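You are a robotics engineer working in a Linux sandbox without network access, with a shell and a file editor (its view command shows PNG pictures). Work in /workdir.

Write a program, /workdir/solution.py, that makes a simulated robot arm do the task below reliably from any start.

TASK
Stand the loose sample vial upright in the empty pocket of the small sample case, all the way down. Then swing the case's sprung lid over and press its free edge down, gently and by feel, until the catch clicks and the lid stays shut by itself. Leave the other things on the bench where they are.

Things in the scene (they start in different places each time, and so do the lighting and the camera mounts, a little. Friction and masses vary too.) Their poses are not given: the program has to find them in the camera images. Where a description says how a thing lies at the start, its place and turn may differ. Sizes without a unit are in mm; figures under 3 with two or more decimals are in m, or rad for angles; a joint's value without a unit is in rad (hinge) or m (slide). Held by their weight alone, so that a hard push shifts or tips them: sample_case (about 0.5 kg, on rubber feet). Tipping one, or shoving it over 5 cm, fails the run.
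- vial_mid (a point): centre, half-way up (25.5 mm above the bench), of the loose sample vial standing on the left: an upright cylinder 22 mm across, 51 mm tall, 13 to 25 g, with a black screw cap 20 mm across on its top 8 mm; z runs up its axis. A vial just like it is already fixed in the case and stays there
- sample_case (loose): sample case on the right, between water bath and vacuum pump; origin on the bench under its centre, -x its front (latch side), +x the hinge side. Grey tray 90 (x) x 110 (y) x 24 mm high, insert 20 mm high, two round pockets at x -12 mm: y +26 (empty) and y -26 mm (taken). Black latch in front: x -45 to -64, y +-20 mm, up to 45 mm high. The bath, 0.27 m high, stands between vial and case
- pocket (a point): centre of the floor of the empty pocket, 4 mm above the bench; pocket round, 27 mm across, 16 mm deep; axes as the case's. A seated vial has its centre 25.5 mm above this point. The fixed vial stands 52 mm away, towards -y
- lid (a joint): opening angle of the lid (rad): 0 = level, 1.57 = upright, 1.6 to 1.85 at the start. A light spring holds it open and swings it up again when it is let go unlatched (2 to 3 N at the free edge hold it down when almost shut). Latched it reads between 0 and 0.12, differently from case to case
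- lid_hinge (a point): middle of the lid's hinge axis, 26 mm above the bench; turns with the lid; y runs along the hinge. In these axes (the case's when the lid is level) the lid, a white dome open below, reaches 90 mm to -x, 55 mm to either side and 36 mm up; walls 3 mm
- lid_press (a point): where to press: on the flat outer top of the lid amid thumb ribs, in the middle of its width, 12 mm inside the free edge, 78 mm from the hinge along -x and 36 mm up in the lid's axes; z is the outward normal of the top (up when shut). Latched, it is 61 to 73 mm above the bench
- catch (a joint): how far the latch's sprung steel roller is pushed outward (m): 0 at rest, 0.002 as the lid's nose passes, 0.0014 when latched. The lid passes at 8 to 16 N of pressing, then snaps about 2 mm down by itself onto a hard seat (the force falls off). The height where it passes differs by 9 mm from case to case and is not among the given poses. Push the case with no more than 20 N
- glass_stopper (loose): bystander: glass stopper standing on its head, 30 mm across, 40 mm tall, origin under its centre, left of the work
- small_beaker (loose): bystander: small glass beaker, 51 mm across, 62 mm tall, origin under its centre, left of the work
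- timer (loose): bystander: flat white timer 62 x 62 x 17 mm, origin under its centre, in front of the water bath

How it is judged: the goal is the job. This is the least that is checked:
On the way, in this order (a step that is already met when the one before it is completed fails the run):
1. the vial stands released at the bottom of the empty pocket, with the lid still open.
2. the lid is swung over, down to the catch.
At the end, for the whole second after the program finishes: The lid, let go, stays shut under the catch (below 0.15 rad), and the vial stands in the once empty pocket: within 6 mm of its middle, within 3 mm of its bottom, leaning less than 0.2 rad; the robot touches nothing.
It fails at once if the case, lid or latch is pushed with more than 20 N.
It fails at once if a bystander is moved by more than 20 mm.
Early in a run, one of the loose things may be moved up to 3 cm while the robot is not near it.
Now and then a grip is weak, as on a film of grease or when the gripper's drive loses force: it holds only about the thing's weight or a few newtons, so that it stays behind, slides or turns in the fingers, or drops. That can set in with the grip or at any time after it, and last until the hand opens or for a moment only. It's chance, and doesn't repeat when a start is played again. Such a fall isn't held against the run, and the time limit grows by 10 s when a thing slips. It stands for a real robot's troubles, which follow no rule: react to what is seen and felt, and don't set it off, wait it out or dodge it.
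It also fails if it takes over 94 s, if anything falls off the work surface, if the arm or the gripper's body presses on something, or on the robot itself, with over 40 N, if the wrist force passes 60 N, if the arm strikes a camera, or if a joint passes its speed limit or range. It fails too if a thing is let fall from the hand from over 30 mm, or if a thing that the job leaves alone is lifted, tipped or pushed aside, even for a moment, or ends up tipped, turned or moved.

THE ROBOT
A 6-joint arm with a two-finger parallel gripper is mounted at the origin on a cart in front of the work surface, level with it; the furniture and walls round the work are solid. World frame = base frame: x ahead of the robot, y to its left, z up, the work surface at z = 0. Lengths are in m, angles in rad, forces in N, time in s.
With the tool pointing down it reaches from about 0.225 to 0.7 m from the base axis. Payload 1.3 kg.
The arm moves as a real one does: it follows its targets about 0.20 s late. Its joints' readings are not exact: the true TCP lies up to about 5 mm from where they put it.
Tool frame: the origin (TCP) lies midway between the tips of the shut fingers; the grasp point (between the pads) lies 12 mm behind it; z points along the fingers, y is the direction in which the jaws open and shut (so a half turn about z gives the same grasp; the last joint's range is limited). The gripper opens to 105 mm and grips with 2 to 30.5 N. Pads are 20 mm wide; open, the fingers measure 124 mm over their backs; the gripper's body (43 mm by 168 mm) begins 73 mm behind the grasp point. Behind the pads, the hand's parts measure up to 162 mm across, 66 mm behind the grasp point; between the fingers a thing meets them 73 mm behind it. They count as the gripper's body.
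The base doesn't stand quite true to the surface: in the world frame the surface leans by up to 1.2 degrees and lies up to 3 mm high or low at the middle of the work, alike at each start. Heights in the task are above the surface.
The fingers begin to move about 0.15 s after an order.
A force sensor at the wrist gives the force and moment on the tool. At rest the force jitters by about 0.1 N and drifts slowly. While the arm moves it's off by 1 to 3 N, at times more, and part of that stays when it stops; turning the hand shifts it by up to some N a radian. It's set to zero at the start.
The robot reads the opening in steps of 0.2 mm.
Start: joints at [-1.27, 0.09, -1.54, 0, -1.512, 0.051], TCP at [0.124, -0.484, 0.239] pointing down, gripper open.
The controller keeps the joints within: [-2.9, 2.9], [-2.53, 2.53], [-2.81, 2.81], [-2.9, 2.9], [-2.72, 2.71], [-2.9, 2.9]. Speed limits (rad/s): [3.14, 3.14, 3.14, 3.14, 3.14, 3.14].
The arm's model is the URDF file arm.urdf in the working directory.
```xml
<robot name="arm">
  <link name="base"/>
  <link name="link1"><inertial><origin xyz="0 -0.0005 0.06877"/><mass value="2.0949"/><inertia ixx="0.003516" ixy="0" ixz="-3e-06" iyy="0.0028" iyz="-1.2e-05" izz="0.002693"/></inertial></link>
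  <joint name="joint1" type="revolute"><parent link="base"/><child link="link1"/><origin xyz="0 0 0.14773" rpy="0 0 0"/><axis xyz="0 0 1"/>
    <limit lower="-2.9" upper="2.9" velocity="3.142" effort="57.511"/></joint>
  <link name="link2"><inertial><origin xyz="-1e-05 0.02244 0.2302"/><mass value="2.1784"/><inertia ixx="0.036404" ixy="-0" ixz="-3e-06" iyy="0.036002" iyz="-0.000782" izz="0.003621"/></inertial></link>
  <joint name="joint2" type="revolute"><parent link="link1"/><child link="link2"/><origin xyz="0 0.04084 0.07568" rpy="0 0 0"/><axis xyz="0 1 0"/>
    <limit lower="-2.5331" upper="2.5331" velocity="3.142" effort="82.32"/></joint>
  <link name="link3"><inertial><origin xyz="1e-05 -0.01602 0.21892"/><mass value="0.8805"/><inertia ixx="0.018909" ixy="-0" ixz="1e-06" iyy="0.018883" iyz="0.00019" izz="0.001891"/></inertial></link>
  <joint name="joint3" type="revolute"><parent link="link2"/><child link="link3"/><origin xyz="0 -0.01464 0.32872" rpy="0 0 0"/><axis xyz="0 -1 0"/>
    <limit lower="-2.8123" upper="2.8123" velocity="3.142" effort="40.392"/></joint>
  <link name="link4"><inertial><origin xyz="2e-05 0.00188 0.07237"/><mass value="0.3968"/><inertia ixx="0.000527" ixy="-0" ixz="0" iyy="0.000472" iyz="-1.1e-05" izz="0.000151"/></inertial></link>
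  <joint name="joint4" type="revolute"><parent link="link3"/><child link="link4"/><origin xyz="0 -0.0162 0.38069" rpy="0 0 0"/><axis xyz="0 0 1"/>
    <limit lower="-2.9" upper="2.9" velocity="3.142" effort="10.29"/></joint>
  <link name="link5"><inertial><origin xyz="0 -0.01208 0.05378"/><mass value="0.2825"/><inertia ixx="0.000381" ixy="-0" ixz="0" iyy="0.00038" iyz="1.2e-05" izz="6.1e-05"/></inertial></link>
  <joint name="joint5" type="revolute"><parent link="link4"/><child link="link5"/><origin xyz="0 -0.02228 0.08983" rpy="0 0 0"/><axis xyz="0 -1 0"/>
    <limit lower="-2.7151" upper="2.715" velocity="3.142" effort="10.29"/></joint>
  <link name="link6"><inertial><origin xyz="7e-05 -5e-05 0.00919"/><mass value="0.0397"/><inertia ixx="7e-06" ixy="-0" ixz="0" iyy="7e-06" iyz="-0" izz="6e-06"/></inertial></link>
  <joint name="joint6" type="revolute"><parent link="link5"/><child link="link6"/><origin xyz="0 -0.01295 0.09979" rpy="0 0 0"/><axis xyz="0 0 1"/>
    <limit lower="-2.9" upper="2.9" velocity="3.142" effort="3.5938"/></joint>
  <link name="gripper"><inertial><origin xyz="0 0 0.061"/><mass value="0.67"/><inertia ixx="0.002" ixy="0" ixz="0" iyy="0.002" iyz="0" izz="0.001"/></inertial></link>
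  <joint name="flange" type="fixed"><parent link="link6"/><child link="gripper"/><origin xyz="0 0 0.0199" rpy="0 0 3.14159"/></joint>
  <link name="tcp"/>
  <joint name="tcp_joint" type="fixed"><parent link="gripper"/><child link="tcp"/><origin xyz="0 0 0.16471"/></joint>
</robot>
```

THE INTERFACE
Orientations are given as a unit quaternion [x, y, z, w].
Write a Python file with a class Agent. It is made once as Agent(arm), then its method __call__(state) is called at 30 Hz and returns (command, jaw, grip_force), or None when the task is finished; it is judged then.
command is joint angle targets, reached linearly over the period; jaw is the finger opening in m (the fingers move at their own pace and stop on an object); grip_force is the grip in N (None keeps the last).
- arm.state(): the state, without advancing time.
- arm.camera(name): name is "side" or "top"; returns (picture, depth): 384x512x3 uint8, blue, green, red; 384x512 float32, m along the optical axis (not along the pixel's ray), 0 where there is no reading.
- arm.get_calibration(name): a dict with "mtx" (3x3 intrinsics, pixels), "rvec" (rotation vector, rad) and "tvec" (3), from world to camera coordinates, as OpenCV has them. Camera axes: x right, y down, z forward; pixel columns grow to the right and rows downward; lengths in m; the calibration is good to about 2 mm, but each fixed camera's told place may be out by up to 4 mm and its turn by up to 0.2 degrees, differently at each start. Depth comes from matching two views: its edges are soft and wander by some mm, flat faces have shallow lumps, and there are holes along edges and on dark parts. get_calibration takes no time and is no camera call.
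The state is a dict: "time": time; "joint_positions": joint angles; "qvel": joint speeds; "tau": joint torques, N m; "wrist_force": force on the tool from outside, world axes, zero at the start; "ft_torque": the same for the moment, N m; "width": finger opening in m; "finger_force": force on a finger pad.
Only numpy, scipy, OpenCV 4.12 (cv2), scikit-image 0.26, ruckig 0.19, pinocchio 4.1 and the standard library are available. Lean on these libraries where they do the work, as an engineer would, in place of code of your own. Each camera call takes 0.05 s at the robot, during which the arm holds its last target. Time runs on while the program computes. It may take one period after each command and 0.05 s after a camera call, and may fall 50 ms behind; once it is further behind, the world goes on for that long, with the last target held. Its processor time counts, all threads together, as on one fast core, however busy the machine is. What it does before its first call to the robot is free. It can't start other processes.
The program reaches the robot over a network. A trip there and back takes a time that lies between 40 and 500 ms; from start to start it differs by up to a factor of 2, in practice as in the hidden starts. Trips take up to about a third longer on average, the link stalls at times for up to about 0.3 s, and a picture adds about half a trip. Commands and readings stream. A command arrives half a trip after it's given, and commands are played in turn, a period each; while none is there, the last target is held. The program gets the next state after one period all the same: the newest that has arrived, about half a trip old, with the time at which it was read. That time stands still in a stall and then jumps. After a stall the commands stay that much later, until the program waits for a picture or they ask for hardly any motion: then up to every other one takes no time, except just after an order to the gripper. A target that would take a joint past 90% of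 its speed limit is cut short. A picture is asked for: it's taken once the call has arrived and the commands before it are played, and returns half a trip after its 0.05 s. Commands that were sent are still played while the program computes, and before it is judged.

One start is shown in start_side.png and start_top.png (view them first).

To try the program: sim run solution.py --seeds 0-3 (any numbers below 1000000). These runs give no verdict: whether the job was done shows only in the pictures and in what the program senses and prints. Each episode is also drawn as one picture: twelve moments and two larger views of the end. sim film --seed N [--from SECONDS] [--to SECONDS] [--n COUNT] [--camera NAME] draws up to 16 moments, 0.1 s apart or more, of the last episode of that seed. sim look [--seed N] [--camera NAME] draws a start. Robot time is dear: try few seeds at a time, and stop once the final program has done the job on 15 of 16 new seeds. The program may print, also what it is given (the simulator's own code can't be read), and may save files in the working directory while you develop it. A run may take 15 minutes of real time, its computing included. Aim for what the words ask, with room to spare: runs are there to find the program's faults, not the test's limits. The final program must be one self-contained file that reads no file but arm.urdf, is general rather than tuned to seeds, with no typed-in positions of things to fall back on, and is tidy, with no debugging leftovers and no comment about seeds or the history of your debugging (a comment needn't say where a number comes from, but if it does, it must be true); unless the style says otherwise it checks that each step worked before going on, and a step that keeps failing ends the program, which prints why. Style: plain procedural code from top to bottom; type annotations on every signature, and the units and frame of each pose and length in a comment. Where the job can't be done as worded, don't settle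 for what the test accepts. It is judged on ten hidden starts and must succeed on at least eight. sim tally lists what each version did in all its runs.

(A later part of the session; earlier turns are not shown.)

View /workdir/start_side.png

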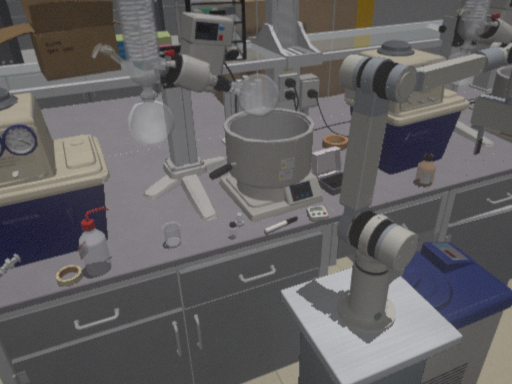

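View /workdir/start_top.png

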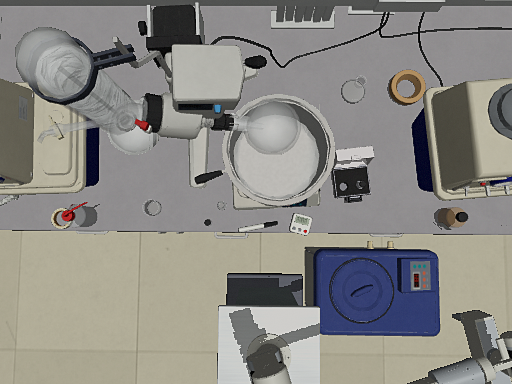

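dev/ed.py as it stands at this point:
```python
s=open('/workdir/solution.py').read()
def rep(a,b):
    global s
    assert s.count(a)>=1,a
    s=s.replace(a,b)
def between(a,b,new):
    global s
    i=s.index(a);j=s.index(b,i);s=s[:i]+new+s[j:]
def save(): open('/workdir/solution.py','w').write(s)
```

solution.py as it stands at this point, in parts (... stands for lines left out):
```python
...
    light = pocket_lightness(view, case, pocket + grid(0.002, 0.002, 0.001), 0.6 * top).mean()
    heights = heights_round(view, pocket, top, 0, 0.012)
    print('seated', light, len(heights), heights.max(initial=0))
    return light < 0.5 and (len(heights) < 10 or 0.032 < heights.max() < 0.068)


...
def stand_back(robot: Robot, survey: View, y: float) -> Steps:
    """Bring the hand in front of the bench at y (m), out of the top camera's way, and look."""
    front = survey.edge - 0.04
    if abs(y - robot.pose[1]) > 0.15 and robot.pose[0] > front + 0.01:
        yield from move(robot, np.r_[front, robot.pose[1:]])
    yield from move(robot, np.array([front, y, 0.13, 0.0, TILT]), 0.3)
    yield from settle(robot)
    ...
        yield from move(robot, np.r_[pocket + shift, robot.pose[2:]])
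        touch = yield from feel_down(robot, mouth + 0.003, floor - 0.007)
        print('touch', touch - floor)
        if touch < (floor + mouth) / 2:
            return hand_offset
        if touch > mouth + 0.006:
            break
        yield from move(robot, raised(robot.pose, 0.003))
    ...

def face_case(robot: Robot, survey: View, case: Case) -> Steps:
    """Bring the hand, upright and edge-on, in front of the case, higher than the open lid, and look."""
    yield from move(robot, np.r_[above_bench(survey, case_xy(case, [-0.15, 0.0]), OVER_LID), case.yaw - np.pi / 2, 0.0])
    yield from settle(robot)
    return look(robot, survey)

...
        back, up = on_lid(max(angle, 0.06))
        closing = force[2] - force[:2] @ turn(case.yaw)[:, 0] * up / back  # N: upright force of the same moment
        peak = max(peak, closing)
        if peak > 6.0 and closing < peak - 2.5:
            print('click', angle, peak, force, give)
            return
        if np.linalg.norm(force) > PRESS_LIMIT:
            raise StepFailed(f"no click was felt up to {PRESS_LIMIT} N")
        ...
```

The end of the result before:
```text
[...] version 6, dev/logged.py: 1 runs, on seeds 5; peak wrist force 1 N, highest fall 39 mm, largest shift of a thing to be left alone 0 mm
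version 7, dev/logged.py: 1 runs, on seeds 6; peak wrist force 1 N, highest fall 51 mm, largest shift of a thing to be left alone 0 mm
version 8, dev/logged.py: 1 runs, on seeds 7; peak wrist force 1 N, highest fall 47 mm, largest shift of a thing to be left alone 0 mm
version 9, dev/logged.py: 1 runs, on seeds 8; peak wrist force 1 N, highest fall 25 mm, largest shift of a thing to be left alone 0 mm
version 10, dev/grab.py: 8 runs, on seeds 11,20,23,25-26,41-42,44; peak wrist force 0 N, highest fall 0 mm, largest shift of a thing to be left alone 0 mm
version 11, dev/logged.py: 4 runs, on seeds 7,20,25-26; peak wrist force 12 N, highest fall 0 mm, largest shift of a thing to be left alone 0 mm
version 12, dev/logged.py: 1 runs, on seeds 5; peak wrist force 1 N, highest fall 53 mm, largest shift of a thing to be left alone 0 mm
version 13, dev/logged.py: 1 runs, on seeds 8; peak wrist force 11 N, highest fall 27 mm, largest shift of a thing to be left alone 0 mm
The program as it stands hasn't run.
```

```bash
cd /workdir; python3 - <<'E'
import sys,re;sys.path.insert(0,'dev')
import ed
from ed import rep,between,save
ed.s=re.sub(r"^ *print\('.*\n","",ed.s,flags=re.M)
rep('''    yield from move(robot, np.r_[above_bench(survey, case_xy(case, [-0.15, 0.0]), OVER_LID), case.yaw - np.pi / 2, 0.0])
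''','''    front = above_bench(survey, case_xy(case, [-0.15, 0.0]), OVER_LID)
    yield from move(robot, np.r_[front, robot.pose[3:]])
    yield from move(robot, np.r_[front, case.yaw - np.pi / 2, 0.0])
''')
rep('''    if abs(y - robot.pose[1]) > 0.15 and robot.pose[0] > front + 0.01:
''','''    if robot.pose[0] > front + 0.01 and (abs(y - robot.pose[1]) > 0.1 or abs(robot.pose[3]) > 0.5):
''')
rep("heights.max() < 0.068","heights.max() < 0.063")
rep("if touch < (floor + mouth) / 2:","if touch < mouth - 0.005:")
rep('''            return hand_offset
''','''            print(f"Vial lowered to {(touch - floor) * 1000:+.1f} mm from the pocket's floor as reckoned.")
            return hand_offset
''')
rep('''        if peak > 6.0 and closing < peak - 2.5:
''','''        if peak > 6.0 and closing < peak - 2.5:
            print(f"The catch clicked at {peak:.1f} N.")
''')
save()
E
cat -n solution.py | sed -n 1,330p
```

```bash
cd /workdir; sleep 1; cat -n solution.py | sed -n '331,$p'
```

```text
     1	"""Stand the loose vial in the sample case's empty pocket, then shut the lid by feel.
     2	
     3	Units are m, rad, N and s. Positions are in the world frame unless a comment says otherwise;
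     4	a "height" is measured from the bench. A hand pose is [x, y, z, heading, tilt]: the grasp point,
     5	the turn about the vertical (0: the jaws open along world y) and the lean about the jaw axis
     6	(0: pointing down; positive: pointing along the heading).
     7	"""
     8	import itertools
     9	from collections import deque
    10	from dataclasses import dataclass, field
    11	from typing import Any, Generator
    12	
    13	import cv2
    14	import numpy as np
    15	import pinocchio as pin
    16	from scipy import ndimage, optimize
    17	from scipy.spatial.transform import Rotation
    18	
    19	Array = np.ndarray
    20	Steps = Generator[None, None, Any]  # yields once per control period
    21	
    22	PERIOD = 1 / 30  # s
    23	ATTEMPTS = 5
    24	JOINT_SPEED = 1.15  # rad/s, mean; the peak of a move is 1.9 times this
    25	
    26	# Hand (m, tool frame).
    27	TIP_AHEAD = 0.012  # from the grasp point to the finger tips
    28	PAD_HALF_WIDTH, PAD_LENGTH, PAD_THICKNESS = 0.010, 0.045, 0.0025
    29	FINGER_THICKNESS = 0.009  # with its pad
    30	BODY_BEHIND, BODY_HALF_LENGTH, BODY_HALF_WIDTH = 0.066, 0.084, 0.0215
    31	WRIST_RADIUS = 0.05
    32	
    33	# Vial (m, from its bottom).
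    34	VIAL_HEIGHT, VIAL_RADIUS, CAP_RADIUS, CAP_HEIGHT = 0.051, 0.011, 0.010, 0.008
    35	GRASP_HEIGHT = 0.039  # keeps the finger tips above the tray when the vial is seated
    36	LYING_GRIP = 0.031  # along a lying vial
    37	LYING_GRIP_HEIGHT = 0.0155  # above the bench, at which the slanted fingers' corners touch it
    38	
    39	# Case (m, case frame: origin on the bench under its centre, +x towards the hinge).
    40	INSERT_HALF, INSERT_HEIGHT, TRAY_HEIGHT = np.array([0.042, 0.052]), 0.020, 0.024
    41	POCKET_XY, POCKET_RADIUS, POCKET_FLOOR = np.array([-0.012, 0.026]), 0.0135, 0.004
    42	HINGE_X, HINGE_HEIGHT, LID_TOP = 0.045, 0.026, 0.036
    43	LID_BEHIND, LID_ALMOST_SHUT = 2.05, 0.25  # rad, lid angles: beyond wide open; just above any catch
    44	LID_CONTACT = (0.080, 0.086)  # from the hinge along the lid's top to the fingers' leading edge, at those angles
    45	
    46	# Brightness of the black parts as a share of the bench's, without glare.
    47	INSERT_SHADE, CAP_SHADE, PAD_SHADE = 0.22, 0.27, 0.08
    48	
    49	# Handling.
    50	TILT = np.radians(30)  # lets the top camera see between the fingers
    51	OPENING = 0.040  # m, round the vial
    52	RELEASE_OPENING = 0.034  # m, keeps the finger clear of the fixed vial
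    53	OVER_LID = 0.155  # m, height of the grasp point at which the tips pass over the open lid
    54	GRIP = 12.0  # N
    55	# Heights (m) of the vial's bottom that clear the beaker and the tray even if it sags in the fingers.
    56	HIGH_CARRY, LOW_CARRY = 0.088, 0.050
    57	TOUCH = 2.0  # N, taken as a touch
    58	PRESS_LIMIT = 17.8  # N, on the lid
    59	
    60	MODEL = pin.buildModelFromUrdf("arm.urdf")
    61	DATA = MODEL.createData()
    62	TCP = MODEL.getFrameId("tcp")
    63	
    64	
    65	class StepFailed(Exception):
    66	    """A step's check did not pass; the message says why."""
    67	
    68	
    69	@dataclass
    70	class Robot:
    71	    arm: Any
    72	    state: dict
    73	    joints: Array  # rad, commanded
    74	    pose: Array  # commanded hand pose
    75	    jaw: float = OPENING  # m, commanded
    76	    grip: float = GRIP  # N
    77	    holding: bool = False
    78	    fresh: bool = True  # False while the link stalls and the state is an old one
    79	    forces: deque = field(default_factory=lambda: deque(maxlen=8))  # N, world axes, latest wrist forces
    80	
    81	
    82	@dataclass
    83	class View:
    84	    """One picture of the top camera."""
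    85	    matrix: Array  # px, intrinsics
    86	    rotation: Array  # world to camera
    87	    centre: Array  # m, camera position
    88	    slope: Array  # of the bench: dz/dx, dz/dy
    89	    middle: Array  # m, xy where the bench is taken to lie at z = 0
    90	    edge: float  # m, x of the bench's front edge
    91	    shade: Array  # per pixel: brightness as a share of the bench's
    92	    points: Array  # m, per pixel: x, y, height; NaN without a reading
    93	
    94	
    95	@dataclass
    96	class Vial:
    97	    xy: Array  # m, of its middle
    98	    lying: float | None  # rad, direction from its bottom to its cap; None if it stands
    99	
   100	
   101	@dataclass
   102	class Case:
   103	    origin: Array  # m, xy
   104	    yaw: float  # rad
   105	
   106	
   107	# ---------------------------------------------------------------- geometry
   108	
   109	def turn(angle: float) -> Array:
   110	    """2 x 2 rotation by angle (rad)."""
   111	    return np.array([[np.cos(angle), -np.sin(angle)], [np.sin(angle), np.cos(angle)]])
   112	
   113	
   114	def hand_axes(pose: Array) -> Array:
   115	    """Rotation from the tool frame to the world."""
   116	    return Rotation.from_euler("ZYX", [pose[3], -pose[4], np.pi]).as_matrix()
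   117	
   118	
   119	def hand_pose(joints: Array) -> Array:
   120	    """Hand pose for joint angles (rad)."""
   121	    pin.framesForwardKinematics(MODEL, DATA, joints)
   122	    axes, tip = DATA.oMf[TCP].rotation, DATA.oMf[TCP].translation
   123	    heading = np.arctan2(axes[0, 1], -axes[1, 1])
   124	    return np.r_[tip - TIP_AHEAD * axes[:, 2], heading, np.arctan2(axes[2, 0], -axes[2, 2])]
   125	
   126	
   127	def solve_joints(pose: Array, near: Array) -> Array:
   128	    """Joint angles (rad) for a hand pose, close to the angles `near`."""
   129	    axes = hand_axes(pose)
   130	    tip = pose[:3] + TIP_AHEAD * axes[:, 2]
   131	    joints = near.copy()
   132	    for _ in range(30):
   133	        jacobian = pin.computeFrameJacobian(MODEL, DATA, joints, TCP, pin.LOCAL_WORLD_ALIGNED)
   134	        now = pin.updateFramePlacement(MODEL, DATA, TCP)
   135	        error = np.r_[tip - now.translation, pin.log3(axes @ now.rotation.T)]
   136	        if np.abs(error).max() < 1e-6:
   137	            break
   138	        joints += jacobian.T @ np.linalg.solve(jacobian @ jacobian.T + 1e-5 * np.eye(6), error)
   139	    if np.abs(error).max() > 1e-3 or (np.abs(joints) > MODEL.upperPositionLimit - 0.04).any():
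   140	        raise StepFailed(f"hand pose {pose.round(3)} is out of reach")
   141	    return joints
   142	
   143	
   144	def case_xy(case: Case, local: Array) -> Array:
   145	    """World xy (m) of points given as xy in the case frame."""
   146	    return case.origin + np.asarray(local) @ turn(case.yaw).T
   147	
   148	
   149	def above_bench(view: View, xy: Array, height: float | Array) -> Array:
   150	    """World points (m) at a height over the bench."""
   151	    return np.concatenate([xy, ((xy - view.middle) @ view.slope + height)[..., None]], axis=-1)
   152	
   153	
   154	def to_pixels(view: View, points: Array) -> Array:
   155	    """Column and row (px) of world points (m)."""
   156	    seen = (points - view.centre) @ (view.matrix @ view.rotation).T
   157	    return seen[..., :2] / seen[..., 2:]
   158	
   159	
   160	def from_pixel(view: View, pixel: Array, height: float) -> Array:
   161	    """World xy (m) where the ray through a pixel (column, row) is at a height over the bench."""
   162	    ray = view.rotation.T @ np.linalg.solve(view.matrix, np.r_[pixel, 1.0])
   163	    drop = above_bench(view, view.centre[:2], height)[2] - view.centre[2]
   164	    return view.centre[:2] + ray[:2] * drop / (ray[2] - ray[:2] @ view.slope)
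   165	
   166	
   167	def grid(half_x: float, half_y: float, step: float) -> Array:
   168	    """xy offsets (m) that fill a rectangle."""
   169	    xs, ys = (np.linspace(-half, half, round(2 * half / step) + 1) for half in (half_x, half_y))
   170	    return np.stack(np.meshgrid(xs, ys), axis=-1).reshape(-1, 2)
   171	
   172	
   173	# ---------------------------------------------------------------- vision
   174	
   175	def look(robot: Robot, survey: View | None = None) -> View:
   176	    """Take a picture from above. The bench's plane and edge are fitted, or taken from `survey`."""
   177	    picture, depth = robot.arm.camera("top")
   178	    calibration = robot.arm.get_calibration("top")
   179	    matrix, rotation = calibration["mtx"], cv2.Rodrigues(calibration["rvec"])[0]
   180	    centre = -rotation.T @ np.ravel(calibration["tvec"])
   181	    rows, columns = np.indices(depth.shape)
   182	    rays = np.dstack([columns, rows, np.ones_like(rows)]) @ (np.linalg.inv(matrix).T @ rotation)
   183	    points = centre + rays * np.where(depth > 0, depth, np.nan)[..., None]
   184	    x, y, z = np.moveaxis(points, -1, 0)
   185	    level = (np.abs(z) < 0.025) & (x > 0.25) & (x < 0.8) & (np.abs(y) < 0.5)
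   186	    bench = points[level][::7]
   187	    if survey is None:
   188	        edge = float(np.percentile(bench[:, 0], 0.3))
   189	        middle = np.array([edge + 0.08, 0.0])
   190	        terms = np.c_[bench[:, :2] - middle, np.ones(len(bench))]
   191	        slope = optimize.least_squares(lambda plane: terms @ plane - bench[:, 2], np.zeros(3),
   192	                                       loss="cauchy", f_scale=0.003).x[:2]
   193	    else:
   194	        edge, middle, slope = survey.edge, survey.middle, survey.slope
   195	    points[..., 2] -= (points[..., :2] - middle) @ slope
   196	    points[..., 2] -= np.median(points[level, 2])  # the depth's bias
   197	    grey = cv2.cvtColor(picture, cv2.COLOR_BGR2GRAY).astype(np.float32)
   198	    return View(matrix, rotation, centre, slope, middle, edge, grey / np.median(grey[level]), points)
   199	
   200	
   201	def unveiled(shade: Array, seen: float, true: float) -> Array:
   202	    """Shades with the glare taken out that makes a black part of shade `true` look like `seen`."""
   203	    return 1 - (1 - shade) * (1 - true) / (1 - min(seen, 0.8))
   204	
   205	
   206	def darkness(shade: Array) -> Array:
   207	    """1 on black parts, 0 on the bench and in its shadows."""
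   208	    return np.clip((0.50 - shade) / 0.16, 0, 1)
   209	
   210	
   211	def sample(view: View, image: Array, xy: Array, height: float) -> Array:
   212	    """The image's values at points that lie at xy (m) and a height over the bench."""
   213	    pixels = to_pixels(view, above_bench(view, xy, height))
   214	    return ndimage.map_coordinates(image, [pixels[..., 1], pixels[..., 0]], order=1, mode="nearest")
   215	
   216	
   217	def heights_round(view: View, xy: Array, height: float, inner: float, outer: float) -> Array:
   218	    """Measured heights (m) in the picture's ring (radii in m) round the point at xy and height."""
   219	    offsets = grid(outer, outer, 0.003)
   220	    radii = np.linalg.norm(offsets, axis=1)
   221	    heights = sample(view, view.points[..., 2], xy + offsets[(radii >= inner) & (radii <= outer)], height)
   222	    return heights[np.isfinite(heights)]
   223	
   224	
   225	def on_work_area(view: View, xy: Array) -> Array:
   226	    """Whether xy (m) lies over the bench and within the arm's reach."""
   227	    return (xy[..., 0] > view.edge - 0.005) & (np.linalg.norm(xy, axis=-1) < 0.7)
   228	
   229	
   230	def lying_direction(view: View, cap: Array, across: Array) -> float | None:
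   231	    """Direction (rad) from bottom to cap of a vial that lies with its cap at xy (m), if one does.
   232	
   233	    `across` (world xy) runs along the long side of the cap's outline.
   234	    """
   235	    heights = np.nan_to_num(view.points[..., 2])
   236	    body = grid(0.016, 0.006, 0.002) - [0.024, 0]  # m, vial frame from the cap: x towards the cap
   237	    flanks = np.vstack([grid(0.016, 0.002, 0.002) + [-0.024, side] for side in (-0.02, 0.02)])
   238	
   239	    def mean(part: Array, angle: float) -> float:
   240	        return float(sample(view, heights, cap + part @ turn(angle).T, VIAL_RADIUS).mean())
   241	
   242	    square = np.arctan2(across[0], -across[1])
   243	    angle = max((square + half_turn + skew for half_turn in (0, np.pi) for skew in np.linspace(-0.1, 0.1, 5)),
   244	                key=lambda a: mean(body, a) - mean(flanks, a))
   245	    return angle if mean(flanks, angle) + 0.004 < mean(body, angle) < 0.021 else None
   246	
   247	
   248	def find_vial(view: View, case: Case) -> Vial | None:
   249	    """The loose vial, by its cap: the blackest spot of the right size and height on the bench."""
   250	    smooth = cv2.blur(view.shade, (3, 3))
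   251	    rows, columns = np.nonzero((smooth == ndimage.minimum_filter(smooth, 9)) & (smooth < 0.66))
   252	    half = 8  # px, of the patch round a spot
   253	    pixel_area = ((view.centre[2] - VIAL_HEIGHT) / view.matrix[0, 0]) ** 2  # m^2
   254	    for row, column in sorted(zip(rows, columns), key=lambda spot: smooth[spot]):
   255	        xy = from_pixel(view, np.array([column, row]), VIAL_HEIGHT)
   256	        in_case = (np.abs(turn(-case.yaw) @ (xy - case.origin) + [0.01, 0]) < [0.063, 0.062]).all()
   257	        if in_case or not on_work_area(view, xy):
   258	            continue
   259	        patch = cv2.getRectSubPix(view.shade, (2 * half + 1,) * 2, (float(column), float(row)))
   260	        dark = darkness(unveiled(patch, smooth[row, column], CAP_SHADE))
   261	        labels, _ = ndimage.label(dark > 0.5)
   262	        spot = labels == labels[half, half]
   263	        size = spot.sum() * pixel_area / (np.pi * CAP_RADIUS ** 2)  # 1: the cap seen end-on
   264	        if not 0.3 < size < 1.6 or spot.sum() > spot[1:-1, 1:-1].sum():
   265	            continue
   266	        moments = cv2.moments((dark * ndimage.binary_dilation(spot)).astype(np.float32))
   267	        pixel = np.array([moments["m10"], moments["m01"]]) / moments["m00"] + [column, row] - half
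   268	        xy = from_pixel(view, pixel, VIAL_HEIGHT - CAP_HEIGHT / 2)
   269	        top = heights_round(view, xy, VIAL_HEIGHT, 0, 0.012)
   270	        around = heights_round(view, xy, VIAL_HEIGHT, 0.022, 0.032)
   271	        if len(top) == 0 or len(around) == 0 or np.median(around) > 0.014 or top.max() > 0.07:
   272	            continue
   273	        if size > 0.65 and np.percentile(top, 90) > 0.027:
   274	            return Vial(xy, None)
   275	        if size < 0.85 and smooth[row, column] < 0.5:
   276	            long_side = turn(np.arctan2(2 * moments["mu11"], moments["mu20"] - moments["mu02"]) / 2)[:, 0]
   277	            cap, aside = (from_pixel(view, point, VIAL_RADIUS) for point in (pixel, pixel + long_side))
   278	            direction = lying_direction(view, cap, aside - cap)
   279	            if direction is not None:
   280	                return Vial(cap - turn(direction)[:, 0] * (VIAL_HEIGHT - CAP_HEIGHT) / 2, direction)
   281	    return None
   282	
   283	
   284	def find_case(view: View) -> Case:
   285	    """Fit the rectangle where the black insert meets the tray's light rim."""
   286	    low = (np.abs(view.points[..., 2] - INSERT_HEIGHT) < 0.015) & on_work_area(view, view.points[..., :2])
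   287	    low = cv2.blur(low.astype(np.float32), (15, 15)) > 0.3
   288	    smooth = cv2.blur(view.shade, (27, 27))
   289	    row, column = np.unravel_index(np.argmin(np.where(low, smooth, 9)), smooth.shape)
   290	    rough = from_pixel(view, np.array([column, row]), INSERT_HEIGHT)
   291	    offsets = grid(*(INSERT_HALF + 0.0015), 0.002)
   292	    outside = (np.abs(offsets) - INSERT_HALF).max(axis=1)
   293	    rim, border = offsets[outside > 0.001], offsets[(outside < -0.002) & (outside > -0.007)]
   294	    black = np.median(sample(view, view.shade, rough + grid(0.03, 0.03, 0.005), INSERT_HEIGHT))
   295	    shade = np.clip(unveiled(view.shade, black, INSERT_SHADE), 0.3, 0.8)
   296	
   297	    def misfit(place: Array) -> float:  # x, y (m), yaw (rad)
   298	        case = Case(place[:2], place[2])
   299	        return (6 * sample(view, shade, case_xy(case, border), INSERT_HEIGHT).mean() - 1.8
   300	                - sample(view, shade, case_xy(case, rim), TRAY_HEIGHT).mean())
   301	
   302	    start = min((np.r_[rough + shift, yaw] for shift in grid(0.012, 0.012, 0.003)
   303	                 for yaw in np.linspace(-0.6, 0.6, 9)), key=misfit)
   304	    simplex = np.vstack([start, start + np.diag([0.002, 0.002, 0.05])])
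   305	    fit = optimize.minimize(misfit, start, method="Nelder-Mead",
   306	                            options={"initial_simplex": simplex, "xatol": 2e-4, "fatol": 1e-3})
   307	    if fit.fun > -0.25:
   308	        raise StepFailed("the open case is not to be seen")
   309	    return Case(fit.x[:2], fit.x[2])
   310	
   311	
   312	def pocket_lightness(view: View, case: Case, xy: Array, height: float) -> Array:
   313	    """At points at xy and a height (m): 0 as black as the insert round the pocket, 1 clearly lighter."""
   314	    ring = case_xy(case, [POCKET_XY + 0.019 * turn(angle)[:, 0] for angle in np.linspace(0, 2 * np.pi, 24)])
   315	    black = np.median(sample(view, view.shade, ring, INSERT_HEIGHT))
   316	    return np.clip((unveiled(sample(view, view.shade, xy, height), black, INSERT_SHADE) - 0.31) / 0.12, 0, 1)
   317	
   318	
   319	def find_pocket(view: View, case: Case) -> Array:
   320	    """xy (m) of the empty pocket: the mean of where its light floor and the tray's outline put it."""
   321	    offsets = grid(0.018, 0.018, 0.001)
   322	    patch = case_xy(case, POCKET_XY + offsets[np.linalg.norm(offsets, axis=1) < 0.018])
   323	    light = pocket_lightness(view, case, patch, (POCKET_FLOOR + INSERT_HEIGHT) / 2)  # seen through the mouth
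   324	    if light.mean() < 0.15:
   325	        raise StepFailed("the empty pocket is not to be seen")
   326	    return (np.average(patch, axis=0, weights=light) + case_xy(case, POCKET_XY)) / 2
   327	
   328	
   329	def vial_is_seated(view: View, case: Case) -> bool:
   330	    """Whether a black cap stands over the pocket and hides the far half of its light floor."""
```

```text
   331	    pocket, top = case_xy(case, POCKET_XY), POCKET_FLOOR + VIAL_HEIGHT
   332	    light = pocket_lightness(view, case, pocket + grid(0.002, 0.002, 0.001), 0.6 * top).mean()
   333	    heights = heights_round(view, pocket, top, 0, 0.012)
   334	    return light < 0.5 and (len(heights) < 10 or 0.032 < heights.max() < 0.063)
   335	
   336	
   337	def lid_is_shut(view: View, case: Case) -> bool:
   338	    """Whether the insert is covered, at the height of a latched lid's top."""
   339	    top = HINGE_HEIGHT + LID_TOP + 0.004
   340	    heights = heights_round(view, case_xy(case, [-0.01, 0.0]), top, 0, 0.02)
   341	    return len(heights) > 0 and abs(np.median(heights) - top) < 0.014
   342	
   343	
   344	def find_hand(view: View, pose: Array, width: float, with_vial: bool) -> tuple[Array, Array]:
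   345	    """Match a drawing of the black pads, and of the held vial's cap, to the picture.
   346	
   347	    Returns how far from the pose's grasp point (world xy, m) the camera sees the grasp point
   348	    and the vial's axis; zeros if the background hides the pads.
   349	    """
   350	    zoom, half, search = 6, 13, 5  # the drawing's magnification; its half size and its play in px
   351	    axes = hand_axes(pose)
   352	    ahead = turn(pose[3])[:, 0]
   353	    pixel = to_pixels(view, pose[:3])
   354	    span = half + search
   355	    patch = cv2.warpAffine(view.shade, np.c_[np.eye(2) / zoom, pixel - span], (2 * span * zoom,) * 2,
   356	                           flags=cv2.INTER_LINEAR | cv2.WARP_INVERSE_MAP)
   357	    dark = darkness(unveiled(patch, np.percentile(patch, 0.5), PAD_SHADE))
   358	    near = np.sign((view.centre - pose[:3]) @ axes[:, 1])  # the finger on the camera's side
   359	
   360	    def box(half_x: float, ys: tuple, zs: tuple) -> Array:  # world corners of a box in the tool's axes
   361	        return pose[:3] + np.array([[x, y, z] for x in (-half_x, half_x) for y in ys for z in zs]) @ axes.T
   362	
   363	    def layer(side: float, inner: float, outer: float) -> Array:  # of a finger, from its pad's face
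   364	        ys = (side * (width / 2 + inner), side * (width / 2 + outer))
   365	        return box(PAD_HALF_WIDTH, ys, (TIP_AHEAD, TIP_AHEAD - PAD_LENGTH))
   366	
   367	    body = box(BODY_HALF_WIDTH, (-BODY_HALF_LENGTH, BODY_HALF_LENGTH), (-BODY_BEHIND - 0.009, -0.12))
   368	    ring = [turn(angle)[:, 0] * CAP_RADIUS for angle in np.linspace(0, 2 * np.pi, 24)]
   369	    cap = pose[:3] + np.array([[*xy, VIAL_HEIGHT - GRASP_HEIGHT - down] for xy in ring for down in (0, CAP_HEIGHT)])
   370	    matches = []
   371	    for cap_ahead in np.arange(-0.009, 0.0091, 0.00075) if with_vial else [0.0]:
   372	        solids = [(layer(-near, 0, PAD_THICKNESS), PAD_SHADE), (layer(near, 0, PAD_THICKNESS), PAD_SHADE),
   373	                  (layer(near, PAD_THICKNESS, FINGER_THICKNESS), 1.0), (body, 1.0)]  # corners, shade: far to near
   374	        if with_vial:
   375	            solids.insert(1, (cap + np.r_[cap_ahead * ahead, 0], CAP_SHADE))
   376	        drawing = np.full((2 * half * zoom,) * 2, 0.8, np.float32)
   377	        for corners, shade in solids:
   378	            outline = (to_pixels(view, corners) - pixel + half) * zoom
   379	            cv2.fillConvexPoly(drawing, cv2.convexHull(np.rint(outline * 16).astype(np.int32)), shade, shift=4)
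   380	        drawing = darkness(cv2.GaussianBlur(drawing, (0, 0), 0.35 * zoom))
   381	        mask = cv2.dilate((drawing > 0.5).astype(np.float32), np.ones((3 * zoom + 1,) * 2))
   382	        misfit, _, place, _ = cv2.minMaxLoc(cv2.matchTemplate(dark.astype(np.float32), drawing, cv2.TM_SQDIFF, mask=mask))
   383	        matches.append((misfit / (drawing ** 2).sum(), cap_ahead, np.array(place) / zoom - search))
   384	    misfit, cap_ahead, shift = min(matches, key=lambda match: match[0])
   385	    height = pose[2] - above_bench(view, pose[:2], 0.0)[2]
   386	    offset = from_pixel(view, pixel + shift, height) - pose[:2]
   387	    if misfit > 0.65:
   388	        return np.zeros(2), np.zeros(2)
   389	    return offset, offset + cap_ahead * ahead
   390	
   391	
   392	def obstacles(view: View, but: Array, radius: float) -> Array:
   393	    """x, y, height (m) of what stands on the bench, less the thing within radius of xy `but`."""
   394	    raised = ndimage.binary_opening(view.points[..., 2] > 0.011, np.ones((2, 2)))
   395	    points = view.points[raised]
   396	    return points[(points[:, 0] > view.edge) & (points[:, 0] < 0.85)
   397	                  & (np.linalg.norm(points[:, :2] - but, axis=1) > radius)]
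   398	
   399	
   400	def clearance(things: Array, pose: Array, width: float) -> float:
   401	    """Sideways gap (m) between the hand, as a set of balls, and the things (x, y, height)."""
   402	    finger = (width + FINGER_THICKNESS) / 2
   403	    balls = [(x, y, z, 0.006) for x in (-0.005, 0.005) for y in (-finger, finger) for z in (0.007, -0.015)]
   404	    balls += [(0, y, -BODY_BEHIND - z, BODY_HALF_WIDTH + 0.004) for z in (0.022, 0.06)
   405	              for y in np.linspace(-1, 1, 7) * (BODY_HALF_LENGTH - 0.017)]
   406	    balls += [(0, 0, -behind, WRIST_RADIUS) for behind in (0.18, 0.27)]
   407	    balls = np.array(balls)  # m, tool frame from the grasp point: x, y, z, radius
   408	    things = things[np.linalg.norm(things[:, :2] - pose[:2], axis=1) < 0.3]
   409	    tops = np.minimum(2.5 * things[:, 2], things[:, 2] + 0.04)  # depth reads thin glass too low
   410	    gap = 1.0
   411	    for centre, radius in zip(pose[:3] + balls[:, :3] @ hand_axes(pose).T, balls[:, 3]):
   412	        tall = things[tops > centre[2] - radius]
   413	        gap = min(gap, np.linalg.norm(tall[:, :2] - centre[:2], axis=1).min(initial=1.0) - radius)
   414	    return gap
   415	
   416	
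   417	# ---------------------------------------------------------------- motion
   418	
   419	def command(robot: Robot, pose: Array) -> Steps:
   420	    """Command a hand pose for one period, and check that a held vial is still there."""
   421	    robot.joints = solve_joints(pose, robot.joints)
   422	    robot.pose = pose.copy()
   423	    yield
   424	    if robot.holding and robot.state["width"] < CAP_RADIUS:
   425	        robot.holding = False
   426	        raise StepFailed("the vial slipped out of the fingers")
   427	
   428	
   429	def pause(robot: Robot, seconds: float) -> Steps:
   430	    """Hold the commanded pose."""
   431	    for _ in range(round(seconds / PERIOD)):
   432	        yield from command(robot, robot.pose)
   433	
   434	
   435	def settle(robot: Robot) -> Steps:
   436	    """Wait until the readings show the arm at rest at its target."""
   437	    for _ in range(round(2.0 / PERIOD)):
   438	        yield from command(robot, robot.pose)
   439	        if np.abs(robot.state["joint_positions"] - robot.joints).max() < 6e-4:
   440	            return
   441	
   442	
   443	def smooth_shares(seconds: float) -> Array:
   444	    """Share of the way done at each period of a minimum-jerk move."""
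   445	    t = np.linspace(0, 1, int(np.ceil(seconds / PERIOD)) + 1)[1:]
   446	    return t ** 3 * (10 - 15 * t + 6 * t ** 2)
   447	
   448	
   449	def joint_path(joints: Array, poses: list[Array]) -> Array:
   450	    """Joint angles (rad), from `joints` on, at tenths of the straight lines between the hand poses."""
   451	    path = [joints]
   452	    for start, goal in zip(poses, poses[1:]):
   453	        for share in np.linspace(0.1, 1, 10):
   454	            path.append(solve_joints(start + share * (goal - start), path[-1]))
   455	    return np.array(path)
   456	
   457	
   458	def is_easy(joints: Array, poses: list[Array], things: Array, width: float) -> bool:
   459	    """Whether the hand can follow the poses clear of the things, with no tight fold or wrist flip."""
   460	    try:
   461	        path = joint_path(joints, poses)
   462	    except StepFailed:
   463	        return False
   464	    return (np.abs(path[:, 2]).max() < 2.68 and np.abs(path[:, 4]).min() > 0.2
   465	            and all(clearance(things, pose, width) > 0 for start, goal in zip(poses, poses[1:])
   466	                    for pose in np.linspace(start, goal, 5)[1:]))
   467	
   468	
   469	def move(robot: Robot, goal: Array, speed: float = 0.2) -> Steps:
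   470	    """Move in a straight line to a hand pose, at a mean speed (m/s) at most."""
   471	    start = robot.pose
   472	    travel = 10 * np.abs(np.diff(joint_path(robot.joints, [start, goal]), axis=0)).max()  # rad, fastest joint
   473	    distance = np.linalg.norm(goal[:3] - start[:3])
   474	    for share in smooth_shares(max(distance / speed, 2.6 * np.sqrt(distance), travel / JOINT_SPEED, 0.2)):
   475	        yield from command(robot, start + share * (goal - start))
   476	
   477	
   478	def raised(pose: Array, rise: float) -> Array:
   479	    """The hand pose moved up by rise (m)."""
   480	    return pose + np.array([0, 0, rise, 0, 0])
   481	
   482	
   483	def set_jaw(robot: Robot, opening: float) -> Steps:
   484	    """Open or shut the fingers to an opening (m) and wait until they are there or grip."""
   485	    robot.jaw = opening
   486	    for _ in range(round(1.5 / PERIOD)):
   487	        yield from command(robot, robot.pose)
   488	        if abs(robot.state["width"] - opening) < 0.002 or (opening == 0 and robot.state["finger_force"] > 0.5 * robot.grip):
   489	            break
   490	    yield from pause(robot, 0.15)
   491	
   492	
   493	def resting_force(robot: Robot) -> Steps:
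   494	    """Come to rest and return the wrist force (N, world axes) that is read there."""
   495	    yield from settle(robot)
   496	    yield from pause(robot, 0.2)
   497	    return np.mean(robot.forces, axis=0)
   498	
   499	
   500	def felt_force(robot: Robot, resting: Array) -> Array:
   501	    """The wrist force (N, world axes) less its resting value, rid of single spikes."""
   502	    return np.median(list(robot.forces)[-3:], axis=0) - resting
   503	
   504	
   505	def feel_down(robot: Robot, slow_from: float, lowest: float) -> Steps:
   506	    """Sink until something is touched: slowly from z = slow_from, and not below z = lowest (m).
   507	
   508	    Returns the grasp point's z (m) at the touch, with the load taken off again, or else `lowest`.
   509	    """
   510	    resting = yield from resting_force(robot)
   511	    waited = 0.0
   512	    while waited < 0.6:
   513	        if felt_force(robot, resting)[2] > TOUCH:
   514	            touch = hand_pose(robot.state["joint_positions"])[2]
   515	            yield from command(robot, raised(robot.pose, touch + 0.001 - robot.pose[2]))
   516	            yield from pause(robot, 0.3)
   517	            return touch
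   518	        speed = 0.012 if robot.pose[2] > slow_from else 0.007  # m/s
   519	        step = min(speed * PERIOD, robot.pose[2] - lowest) * robot.fresh
   520	        waited += PERIOD * (robot.pose[2] - lowest < 1e-6)
   521	        yield from command(robot, raised(robot.pose, -step))
   522	    return lowest
   523	
   524	
   525	# ---------------------------------------------------------------- the vial
   526	
   527	def stand_back(robot: Robot, survey: View, y: float) -> Steps:
   528	    """Bring the hand in front of the bench at y (m), out of the top camera's way, and look."""
   529	    front = survey.edge - 0.04
   530	    if robot.pose[0] > front + 0.01 and (abs(y - robot.pose[1]) > 0.1 or abs(robot.pose[3]) > 0.5):
   531	        yield from move(robot, np.r_[front, robot.pose[1:]])
   532	    yield from move(robot, np.array([front, y, 0.13, 0.0, TILT]), 0.3)
   533	    yield from settle(robot)
   534	    return look(robot, survey)
   535	
   536	
   537	def backed_off(pose: Array, distance: float) -> Array:
   538	    """The hand pose drawn back along the fingers by distance (m)."""
   539	    return pose - np.r_[distance * hand_axes(pose)[:, 2], 0, 0]
   540	
   541	
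   542	def grip(robot: Robot) -> Steps:
   543	    """Shut the fingers and check that they hold the vial's body."""
   544	    yield from settle(robot)
   545	    yield from set_jaw(robot, 0.0)
   546	    if abs(robot.state["width"] - 2 * VIAL_RADIUS) > 0.004:
   547	        raise StepFailed(f"the fingers shut to {robot.state['width'] * 1000:.0f} mm, not on the vial")
   548	    if robot.state["finger_force"] < 0.5 * GRIP:
   549	        raise StepFailed("the grip is weak")
   550	    robot.holding = True
   551	
   552	
   553	def let_go(robot: Robot) -> Steps:
   554	    """Open the fingers a little and lift the hand clear of the low things on the bench."""
   555	    robot.holding = False
   556	    yield from set_jaw(robot, max(robot.jaw, RELEASE_OPENING))
   557	    if robot.pose[2] < 0.1:
   558	        yield from move(robot, raised(robot.pose, 0.105 - robot.pose[2]), 0.1)
   559	
   560	
   561	def pick_vial(robot: Robot, view: View, case: Case, vial: Vial) -> Steps:
   562	    """Grip the standing vial; the view also shows the waiting hand."""
   563	    offset, _ = find_hand(view, robot.pose, robot.state["width"], with_vial=False)
   564	    things = obstacles(view, vial.xy, 0.03)
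   565	    grasp = max((np.r_[above_bench(view, vial.xy, GRASP_HEIGHT), heading, TILT] for heading in np.radians(range(-60, 61, 15))),
   566	                key=lambda pose: min(clearance(things, pose, OPENING), 0.012) - 0.005 * abs(pose[3]))
   567	    grasp[:2] -= offset
   568	    yield from move(robot, backed_off(grasp, 0.06))
   569	    yield from settle(robot)
   570	    seen = find_vial(look(robot, view), case)  # the hand may now hide it
   571	    if seen is not None and seen.lying is None and 0.004 < np.linalg.norm(seen.xy - vial.xy) < 0.04:
   572	        raise StepFailed("the vial has moved")
   573	    yield from move(robot, backed_off(grasp, 0.045))
   574	    yield from move(robot, grasp, 0.06)
   575	    yield from grip(robot)
   576	
   577	
   578	def plan_standing_up(robot: Robot, view: View, vial: Vial) -> tuple[list[Array], list[Array], float]:
   579	    """Find a slanted grip on the lying vial, from which a quarter turn about the jaws stands it up.
   580	
   581	    The jaws may be askew to the vial, which they turn into line as they shut.
   582	    Returns the hand poses to above the grip, those from there to above a free spot, and the opening (m).
   583	    """
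   584	    things = obstacles(view, vial.xy, 0.036)
   585	    front = np.r_[view.edge - 0.04, np.clip(vial.xy[1], -0.3, 0.3), 0.25]  # m, with room to turn the hand
   586	    spots = [np.array([view.edge + 0.055, y]) for y in np.arange(-0.4, 0.41, 0.04)]
   587	    spots = sorted((xy for xy in spots if np.linalg.norm(things[:, :2] - xy, axis=1).min() > 0.035),
   588	                   key=lambda xy: abs(xy[1] - vial.xy[1]))
   589	    for skew, slant, cap_side in itertools.product(np.radians([0, 20, -20, 40, -40]), np.radians([45, 60, 30, 15]), (1, -1)):
   590	        heading = (vial.lying + skew + (cap_side < 0) * np.pi + np.pi) % (2 * np.pi) - np.pi
   591	        tilt, end_tilt = -cap_side * slant, cap_side * (np.pi / 2 - slant)
   592	        opening = OPENING + 0.008 + 0.04 * abs(np.sin(skew))
   593	        xy = vial.xy + cap_side * turn(heading)[:, 0] * (LYING_GRIP - VIAL_HEIGHT / 2)
   594	        grasp = np.r_[above_bench(view, xy, LYING_GRIP_HEIGHT), heading, tilt]
   595	        to_grip = [np.r_[front, heading, 0], raised(grasp, 0.13), raised(grasp, 0.018)]
   596	        if clearance(things, grasp, opening) < 0.001 or not is_easy(robot.joints, [robot.pose, *to_grip], things, opening):
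   597	            continue
   598	        joints = joint_path(robot.joints, [robot.pose, *to_grip])[-1]
   599	        end_headings = np.radians([0, 30, -30, 60, -60] if cap_side > 0 else [165, -165, 135, -135, 105, -105])
   600	        for spot, end_heading in itertools.product(spots[:8], sorted(end_headings, key=lambda h: abs(h - heading))):
   601	            down = np.r_[above_bench(view, spot, LYING_GRIP), end_heading, end_tilt]
   602	            to_spot = [raised(grasp, 0.13), np.r_[front, heading, 0], np.r_[front, end_heading, 0],
   603	                       raised(down, 0.13), raised(down, 0.018)]
   604	            if clearance(things, down, OPENING) > 0.01 and is_easy(joints, [to_grip[-1], *to_spot], things, OPENING):
   605	                return to_grip, to_spot, opening
   606	    raise StepFailed("the vial lies where the hand cannot get at it")
   607	
   608	
   609	def stand_vial_up(robot: Robot, view: View, vial: Vial) -> Steps:
   610	    """Pick up the lying vial and stand it on a free spot of the bench."""
   611	    offset, _ = find_hand(view, robot.pose, robot.state["width"], with_vial=False)
   612	    to_grip, to_spot, robot.jaw = plan_standing_up(robot, view, vial)
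   613	    for pose in to_grip:
   614	        yield from move(robot, pose - np.r_[offset, 0, 0, 0])
   615	    yield from feel_down(robot, robot.pose[2] - 0.012, robot.pose[2] - 0.028)
   616	    yield from move(robot, raised(robot.pose, 0.002))
   617	    yield from grip(robot)
   618	    for pose in to_spot:
   619	        yield from move(robot, pose)
   620	    yield from feel_down(robot, robot.pose[2] - 0.012, robot.pose[2] - 0.032)
   621	
   622	
   623	def carry_vial(robot: Robot, view: View, case: Case, vial: Vial) -> Steps:
   624	    """Carry the vial over the bench, in front of the bath, to a light spot by the case's pocket."""
   625	    things = obstacles(view, vial.xy, 0.03)
   626	    things = things[things[:, 2] > 0.075]
   627	    spots = case_xy(case, [[-0.097, 0.05], [-0.09, 0.08], [-0.065, 0.1], [-0.045, 0.105], [-0.02, 0.105]])
   628	    spot = next((xy for xy in spots if xy[0] > view.edge + 0.035), spots[-1])
   629	    ends = np.array([spot, case_xy(case, POCKET_XY)])
   630	    way = above_bench(view, np.linspace(*ends, 3), np.array([LOW_CARRY, LOW_CARRY, 0]) + GRASP_HEIGHT)
   631	    heading = max(case.yaw + np.radians([0, 10, -10, 20, 30, 40]),
   632	                  key=lambda h: min(0.02, *(clearance(things, np.r_[point, h, TILT], OPENING) for point in way))
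   633	                  - 0.005 * abs(h - case.yaw))
   634	    low, high = sorted([robot.pose[1], spot[1]])
   635	    passed = things[(things[:, 1] > low - 0.03) & (things[:, 1] < high + 0.03)]
   636	    lane = np.percentile(np.r_[passed[:, 0], 0.7], 0.2) - 0.033  # m, x
   637	    entry, leave = (above_bench(view, np.array([min(x, lane), y]), GRASP_HEIGHT + HIGH_CARRY) for x, y in (robot.pose[:2], spot))
   638	    yield from move(robot, raised(robot.pose, HIGH_CARRY))
   639	    if robot.pose[0] > lane or abs(robot.pose[3]) > 0.1:
   640	        yield from move(robot, np.r_[entry, 0, TILT])
   641	    yield from move(robot, np.r_[leave, 0, TILT], 0.22)
   642	    yield from move(robot, np.r_[way[0], heading, TILT])
   643	    yield from settle(robot)
   644	
   645	
   646	def seat_vial(robot: Robot, survey: View) -> Steps:
   647	    """Lower the vial to the pocket's floor, feeling round for the mouth if it lands on the rim.
   648	
   649	    A vial that keeps stopping too high is stood on the bench again, for a new grip.
   650	    Returns how far (world xy, m) from its commanded place the camera sees the hand near the case.
   651	    """
   652	    beside = robot.pose
   653	    view = look(robot, survey)
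   654	    case = find_case(view)
   655	    hand_offset, vial_offset = find_hand(view, beside, robot.state["width"], with_vial=True)
   656	    pocket = find_pocket(view, case) - vial_offset
   657	    floor = above_bench(view, pocket, POCKET_FLOOR + GRASP_HEIGHT)[2]  # m, z of the grasp point
   658	    mouth = floor + INSERT_HEIGHT - POCKET_FLOOR
   659	    for shift in [np.zeros(2)] + [0.003 * turn(angle)[:, 0] for angle in np.radians([-90, 90, -30, -150, 30, 150])]:
   660	        yield from move(robot, np.r_[pocket + shift, robot.pose[2:]])
   661	        touch = yield from feel_down(robot, mouth + 0.003, floor - 0.007)
   662	        if touch < mouth - 0.005:
   663	            print(f"Vial lowered to {(touch - floor) * 1000:+.1f} mm from the pocket's floor as reckoned.")
   664	            return hand_offset
   665	        if touch > mouth + 0.006:
   666	            break
   667	        yield from move(robot, raised(robot.pose, 0.003))
   668	    yield from move(robot, raised(robot.pose, beside[2] - robot.pose[2]))
   669	    yield from move(robot, beside)
   670	    standing = beside[2] - LOW_CARRY
   671	    yield from feel_down(robot, standing, standing - 0.007)
   672	    raise StepFailed("the vial stopped above the pocket's floor")
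   673	
   674	
   675	def stow_vial(robot: Robot, survey: View) -> Steps:
   676	    """Get the vial into the pocket.
   677	
   678	    Returns the last view, the case in it, and the hand's offset (world xy, m) in such views.
   679	    """
   680	    vial = find_vial(survey, find_case(survey))
   681	    if vial is None:
   682	        raise StepFailed("no loose vial is to be seen")
   683	    yield from move(robot, np.array([survey.edge - 0.05, -0.2, 0.2, -0.3, 0.2]), 0.3)
   684	    wait_y, hand_offset = vial.xy[1], np.zeros(2)
   685	    for _ in range(ATTEMPTS):
   686	        robot.jaw = OPENING
   687	        view = yield from stand_back(robot, survey, wait_y)
   688	        case = find_case(view)
   689	        vial = find_vial(view, case)
   690	        if vial is None:
   691	            raise StepFailed("no loose vial is to be seen")
   692	        try:
   693	            if vial.lying is None:
   694	                yield from pick_vial(robot, view, case, vial)
   695	                yield from carry_vial(robot, view, case, vial)
   696	                hand_offset = yield from seat_vial(robot, survey)
   697	            else:
   698	                yield from stand_vial_up(robot, view, vial)
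   699	        except StepFailed as failure:
   700	            print(f"Starting again: {failure}")
   701	        yield from let_go(robot)
   702	        wait_y = robot.pose[1]
   703	        if np.linalg.norm(robot.pose[:2] - case_xy(case, POCKET_XY)) < 0.05:
   704	            view = yield from face_case(robot, survey, case)
   705	            case = find_case(view)
   706	            if vial_is_seated(view, case):
   707	                return view, case, hand_offset
   708	    raise StepFailed("the vial could not be put into the pocket")
   709	
   710	
   711	# ---------------------------------------------------------------- the lid
   712	
   713	def face_case(robot: Robot, survey: View, case: Case) -> Steps:
   714	    """Bring the hand, upright and edge-on, in front of the case, higher than the open lid, and look."""
   715	    front = above_bench(survey, case_xy(case, [-0.15, 0.0]), OVER_LID)
   716	    yield from move(robot, np.r_[front, robot.pose[3:]])
   717	    yield from move(robot, np.r_[front, case.yaw - np.pi / 2, 0.0])
   718	    yield from settle(robot)
   719	    return look(robot, survey)
   720	
   721	
   722	def on_lid(angle: float) -> Array:
   723	    """Where the fingers' leading edge touches the lid at an angle (rad): case x and height (m) from the hinge."""
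   724	    return turn(-angle) @ [-np.interp(-angle, [-LID_BEHIND, -LID_ALMOST_SHUT], LID_CONTACT), LID_TOP]
   725	
   726	
   727	def lid_pose(view: View, case: Case, angle: float, sideways: float, heading: float) -> Array:
   728	    """Hand pose with the shut fingers on the lid at an angle (rad), sideways (m, case y) of its middle."""
   729	    x, height = on_lid(angle) + [HINGE_X, HINGE_HEIGHT]
   730	    xy = case_xy(case, [x + FINGER_THICKNESS, sideways])
   731	    return np.r_[above_bench(view, xy, height + TIP_AHEAD), heading, 0.0]
   732	
   733	
   734	def swing_lid(robot: Robot, view: View, case: Case) -> Steps:
   735	    """Reach behind the open lid and lead it over, to just above the catch.
   736	
   737	    Returns the wrist force (N, world axes) that is read without a touch.
   738	    """
   739	    things = obstacles(view, case_xy(case, [0.03, 0.0]), 0.1)
   740	    square = case.yaw - np.pi / 2
   741	    ways = [(sideways, square + skew) for sideways in np.linspace(-0.025, 0.025, 5) for skew in np.linspace(-0.3, 0.3, 5)]
   742	    sideways, heading = max(ways, key=lambda way: min(clearance(things, lid_pose(view, case, LID_BEHIND, *way), 0), 0.03)
   743	                            - 0.1 * abs(way[0]) - 0.01 * abs(way[1] - square))
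   744	    start = lid_pose(view, case, LID_BEHIND, sideways, heading)
   745	    robot.jaw = 0.0
   746	    yield from move(robot, np.r_[above_bench(view, start[:2], OVER_LID), start[3:]])
   747	    yield from move(robot, start, 0.08)
   748	    resting = yield from resting_force(robot)
   749	    for share in smooth_shares(3.2):
   750	        angle = LID_BEHIND + share * (LID_ALMOST_SHUT - LID_BEHIND)
   751	        yield from command(robot, lid_pose(view, case, angle, sideways * (1 - share), heading))
   752	        if np.linalg.norm(felt_force(robot, resting)) > 12:
   753	            raise StepFailed("the lid does not swing freely")
   754	    yield from pause(robot, 0.3)
   755	    return resting
   756	
   757	
   758	def press_lid(robot: Robot, view: View, case: Case, resting: Array) -> Steps:
   759	    """Press the lid down, giving way sideways, until the force falls off as the catch clicks."""
   760	    angle, peak = LID_ALMOST_SHUT, 0.0  # rad; N
   761	    give = np.zeros(5)  # m, the pose's shift in x and y
   762	    while angle > -0.2:
   763	        force = felt_force(robot, resting)
   764	        back, up = on_lid(max(angle, 0.06))
   765	        closing = force[2] - force[:2] @ turn(case.yaw)[:, 0] * up / back  # N: upright force of the same moment
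   766	        peak = max(peak, closing)
   767	        if peak > 6.0 and closing < peak - 2.5:
   768	            print(f"The catch clicked at {peak:.1f} N.")
   769	            return
   770	        if np.linalg.norm(force) > PRESS_LIMIT:
   771	            raise StepFailed(f"no click was felt up to {PRESS_LIMIT} N")
   772	        if robot.fresh:
   773	            speed = np.interp(closing, [4.0, 6.0, 12.0, 15.0], [0.004, 0.0018, 0.0014, 0.0007])  # m/s
   774	            angle += speed * PERIOD / back
   775	            give[:2] += 0.0003 * force[:2] * PERIOD
   776	        yield from command(robot, lid_pose(view, case, angle, 0.0, robot.pose[3]) + give)
   777	    raise StepFailed("the catch was not felt")
   778	
   779	
   780	def shut_lid(robot: Robot, view: View, case: Case, hand_offset: Array) -> Steps:
   781	    """Swing the lid over and latch it; hand_offset (world xy, m) is where the camera sees the hand."""
   782	    for _ in range(ATTEMPTS):
   783	        reached = Case(case.origin - hand_offset, case.yaw)  # in the arm's own readings
   784	        try:
   785	            resting = yield from swing_lid(robot, view, reached)
   786	            yield from press_lid(robot, view, reached, resting)
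   787	            yield from pause(robot, 0.2)
   788	        except StepFailed as failure:
   789	            print(f"Letting go of the lid: {failure}")
   790	            yield from command(robot, raised(robot.pose, 0.003))
   791	        yield from move(robot, np.r_[above_bench(view, robot.pose[:2], OVER_LID), robot.pose[3:]], 0.08)
   792	        view = yield from face_case(robot, view, case)
   793	        if lid_is_shut(view, case):
   794	            return
   795	        case = find_case(view)
   796	    raise StepFailed("the lid does not stay shut")
   797	
   798	
   799	# ---------------------------------------------------------------- the job
   800	
   801	def run(robot: Robot) -> Steps:
   802	    """The whole job."""
   803	    survey = look(robot)
   804	    view, case, hand_offset = yield from stow_vial(robot, survey)
   805	    yield from shut_lid(robot, view, case, hand_offset)
   806	    print("Done: the vial stands in the pocket and the lid is latched.")
   807	
   808	
   809	class Agent:
   810	    def __init__(self, arm: Any) -> None:
   811	        state = arm.state()
   812	        joints = np.array(state["joint_positions"], dtype=float)
   813	        self.robot = Robot(arm, state, joints, hand_pose(joints))
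   814	        self.steps = run(self.robot)
   815	
   816	    def __call__(self, state: dict) -> tuple[Array, float, float] | None:
   817	        robot = self.robot
   818	        robot.fresh, robot.state = state["time"] > robot.state["time"], state
   819	        robot.forces.append(state["wrist_force"])
   820	        try:
   821	            next(self.steps)
   822	        except StopIteration:
   823	            return None
   824	        except StepFailed as failure:
   825	            print(f"Stopped: {failure}")
   826	            return None
   827	        return robot.joints, robot.jaw, robot.grip
```

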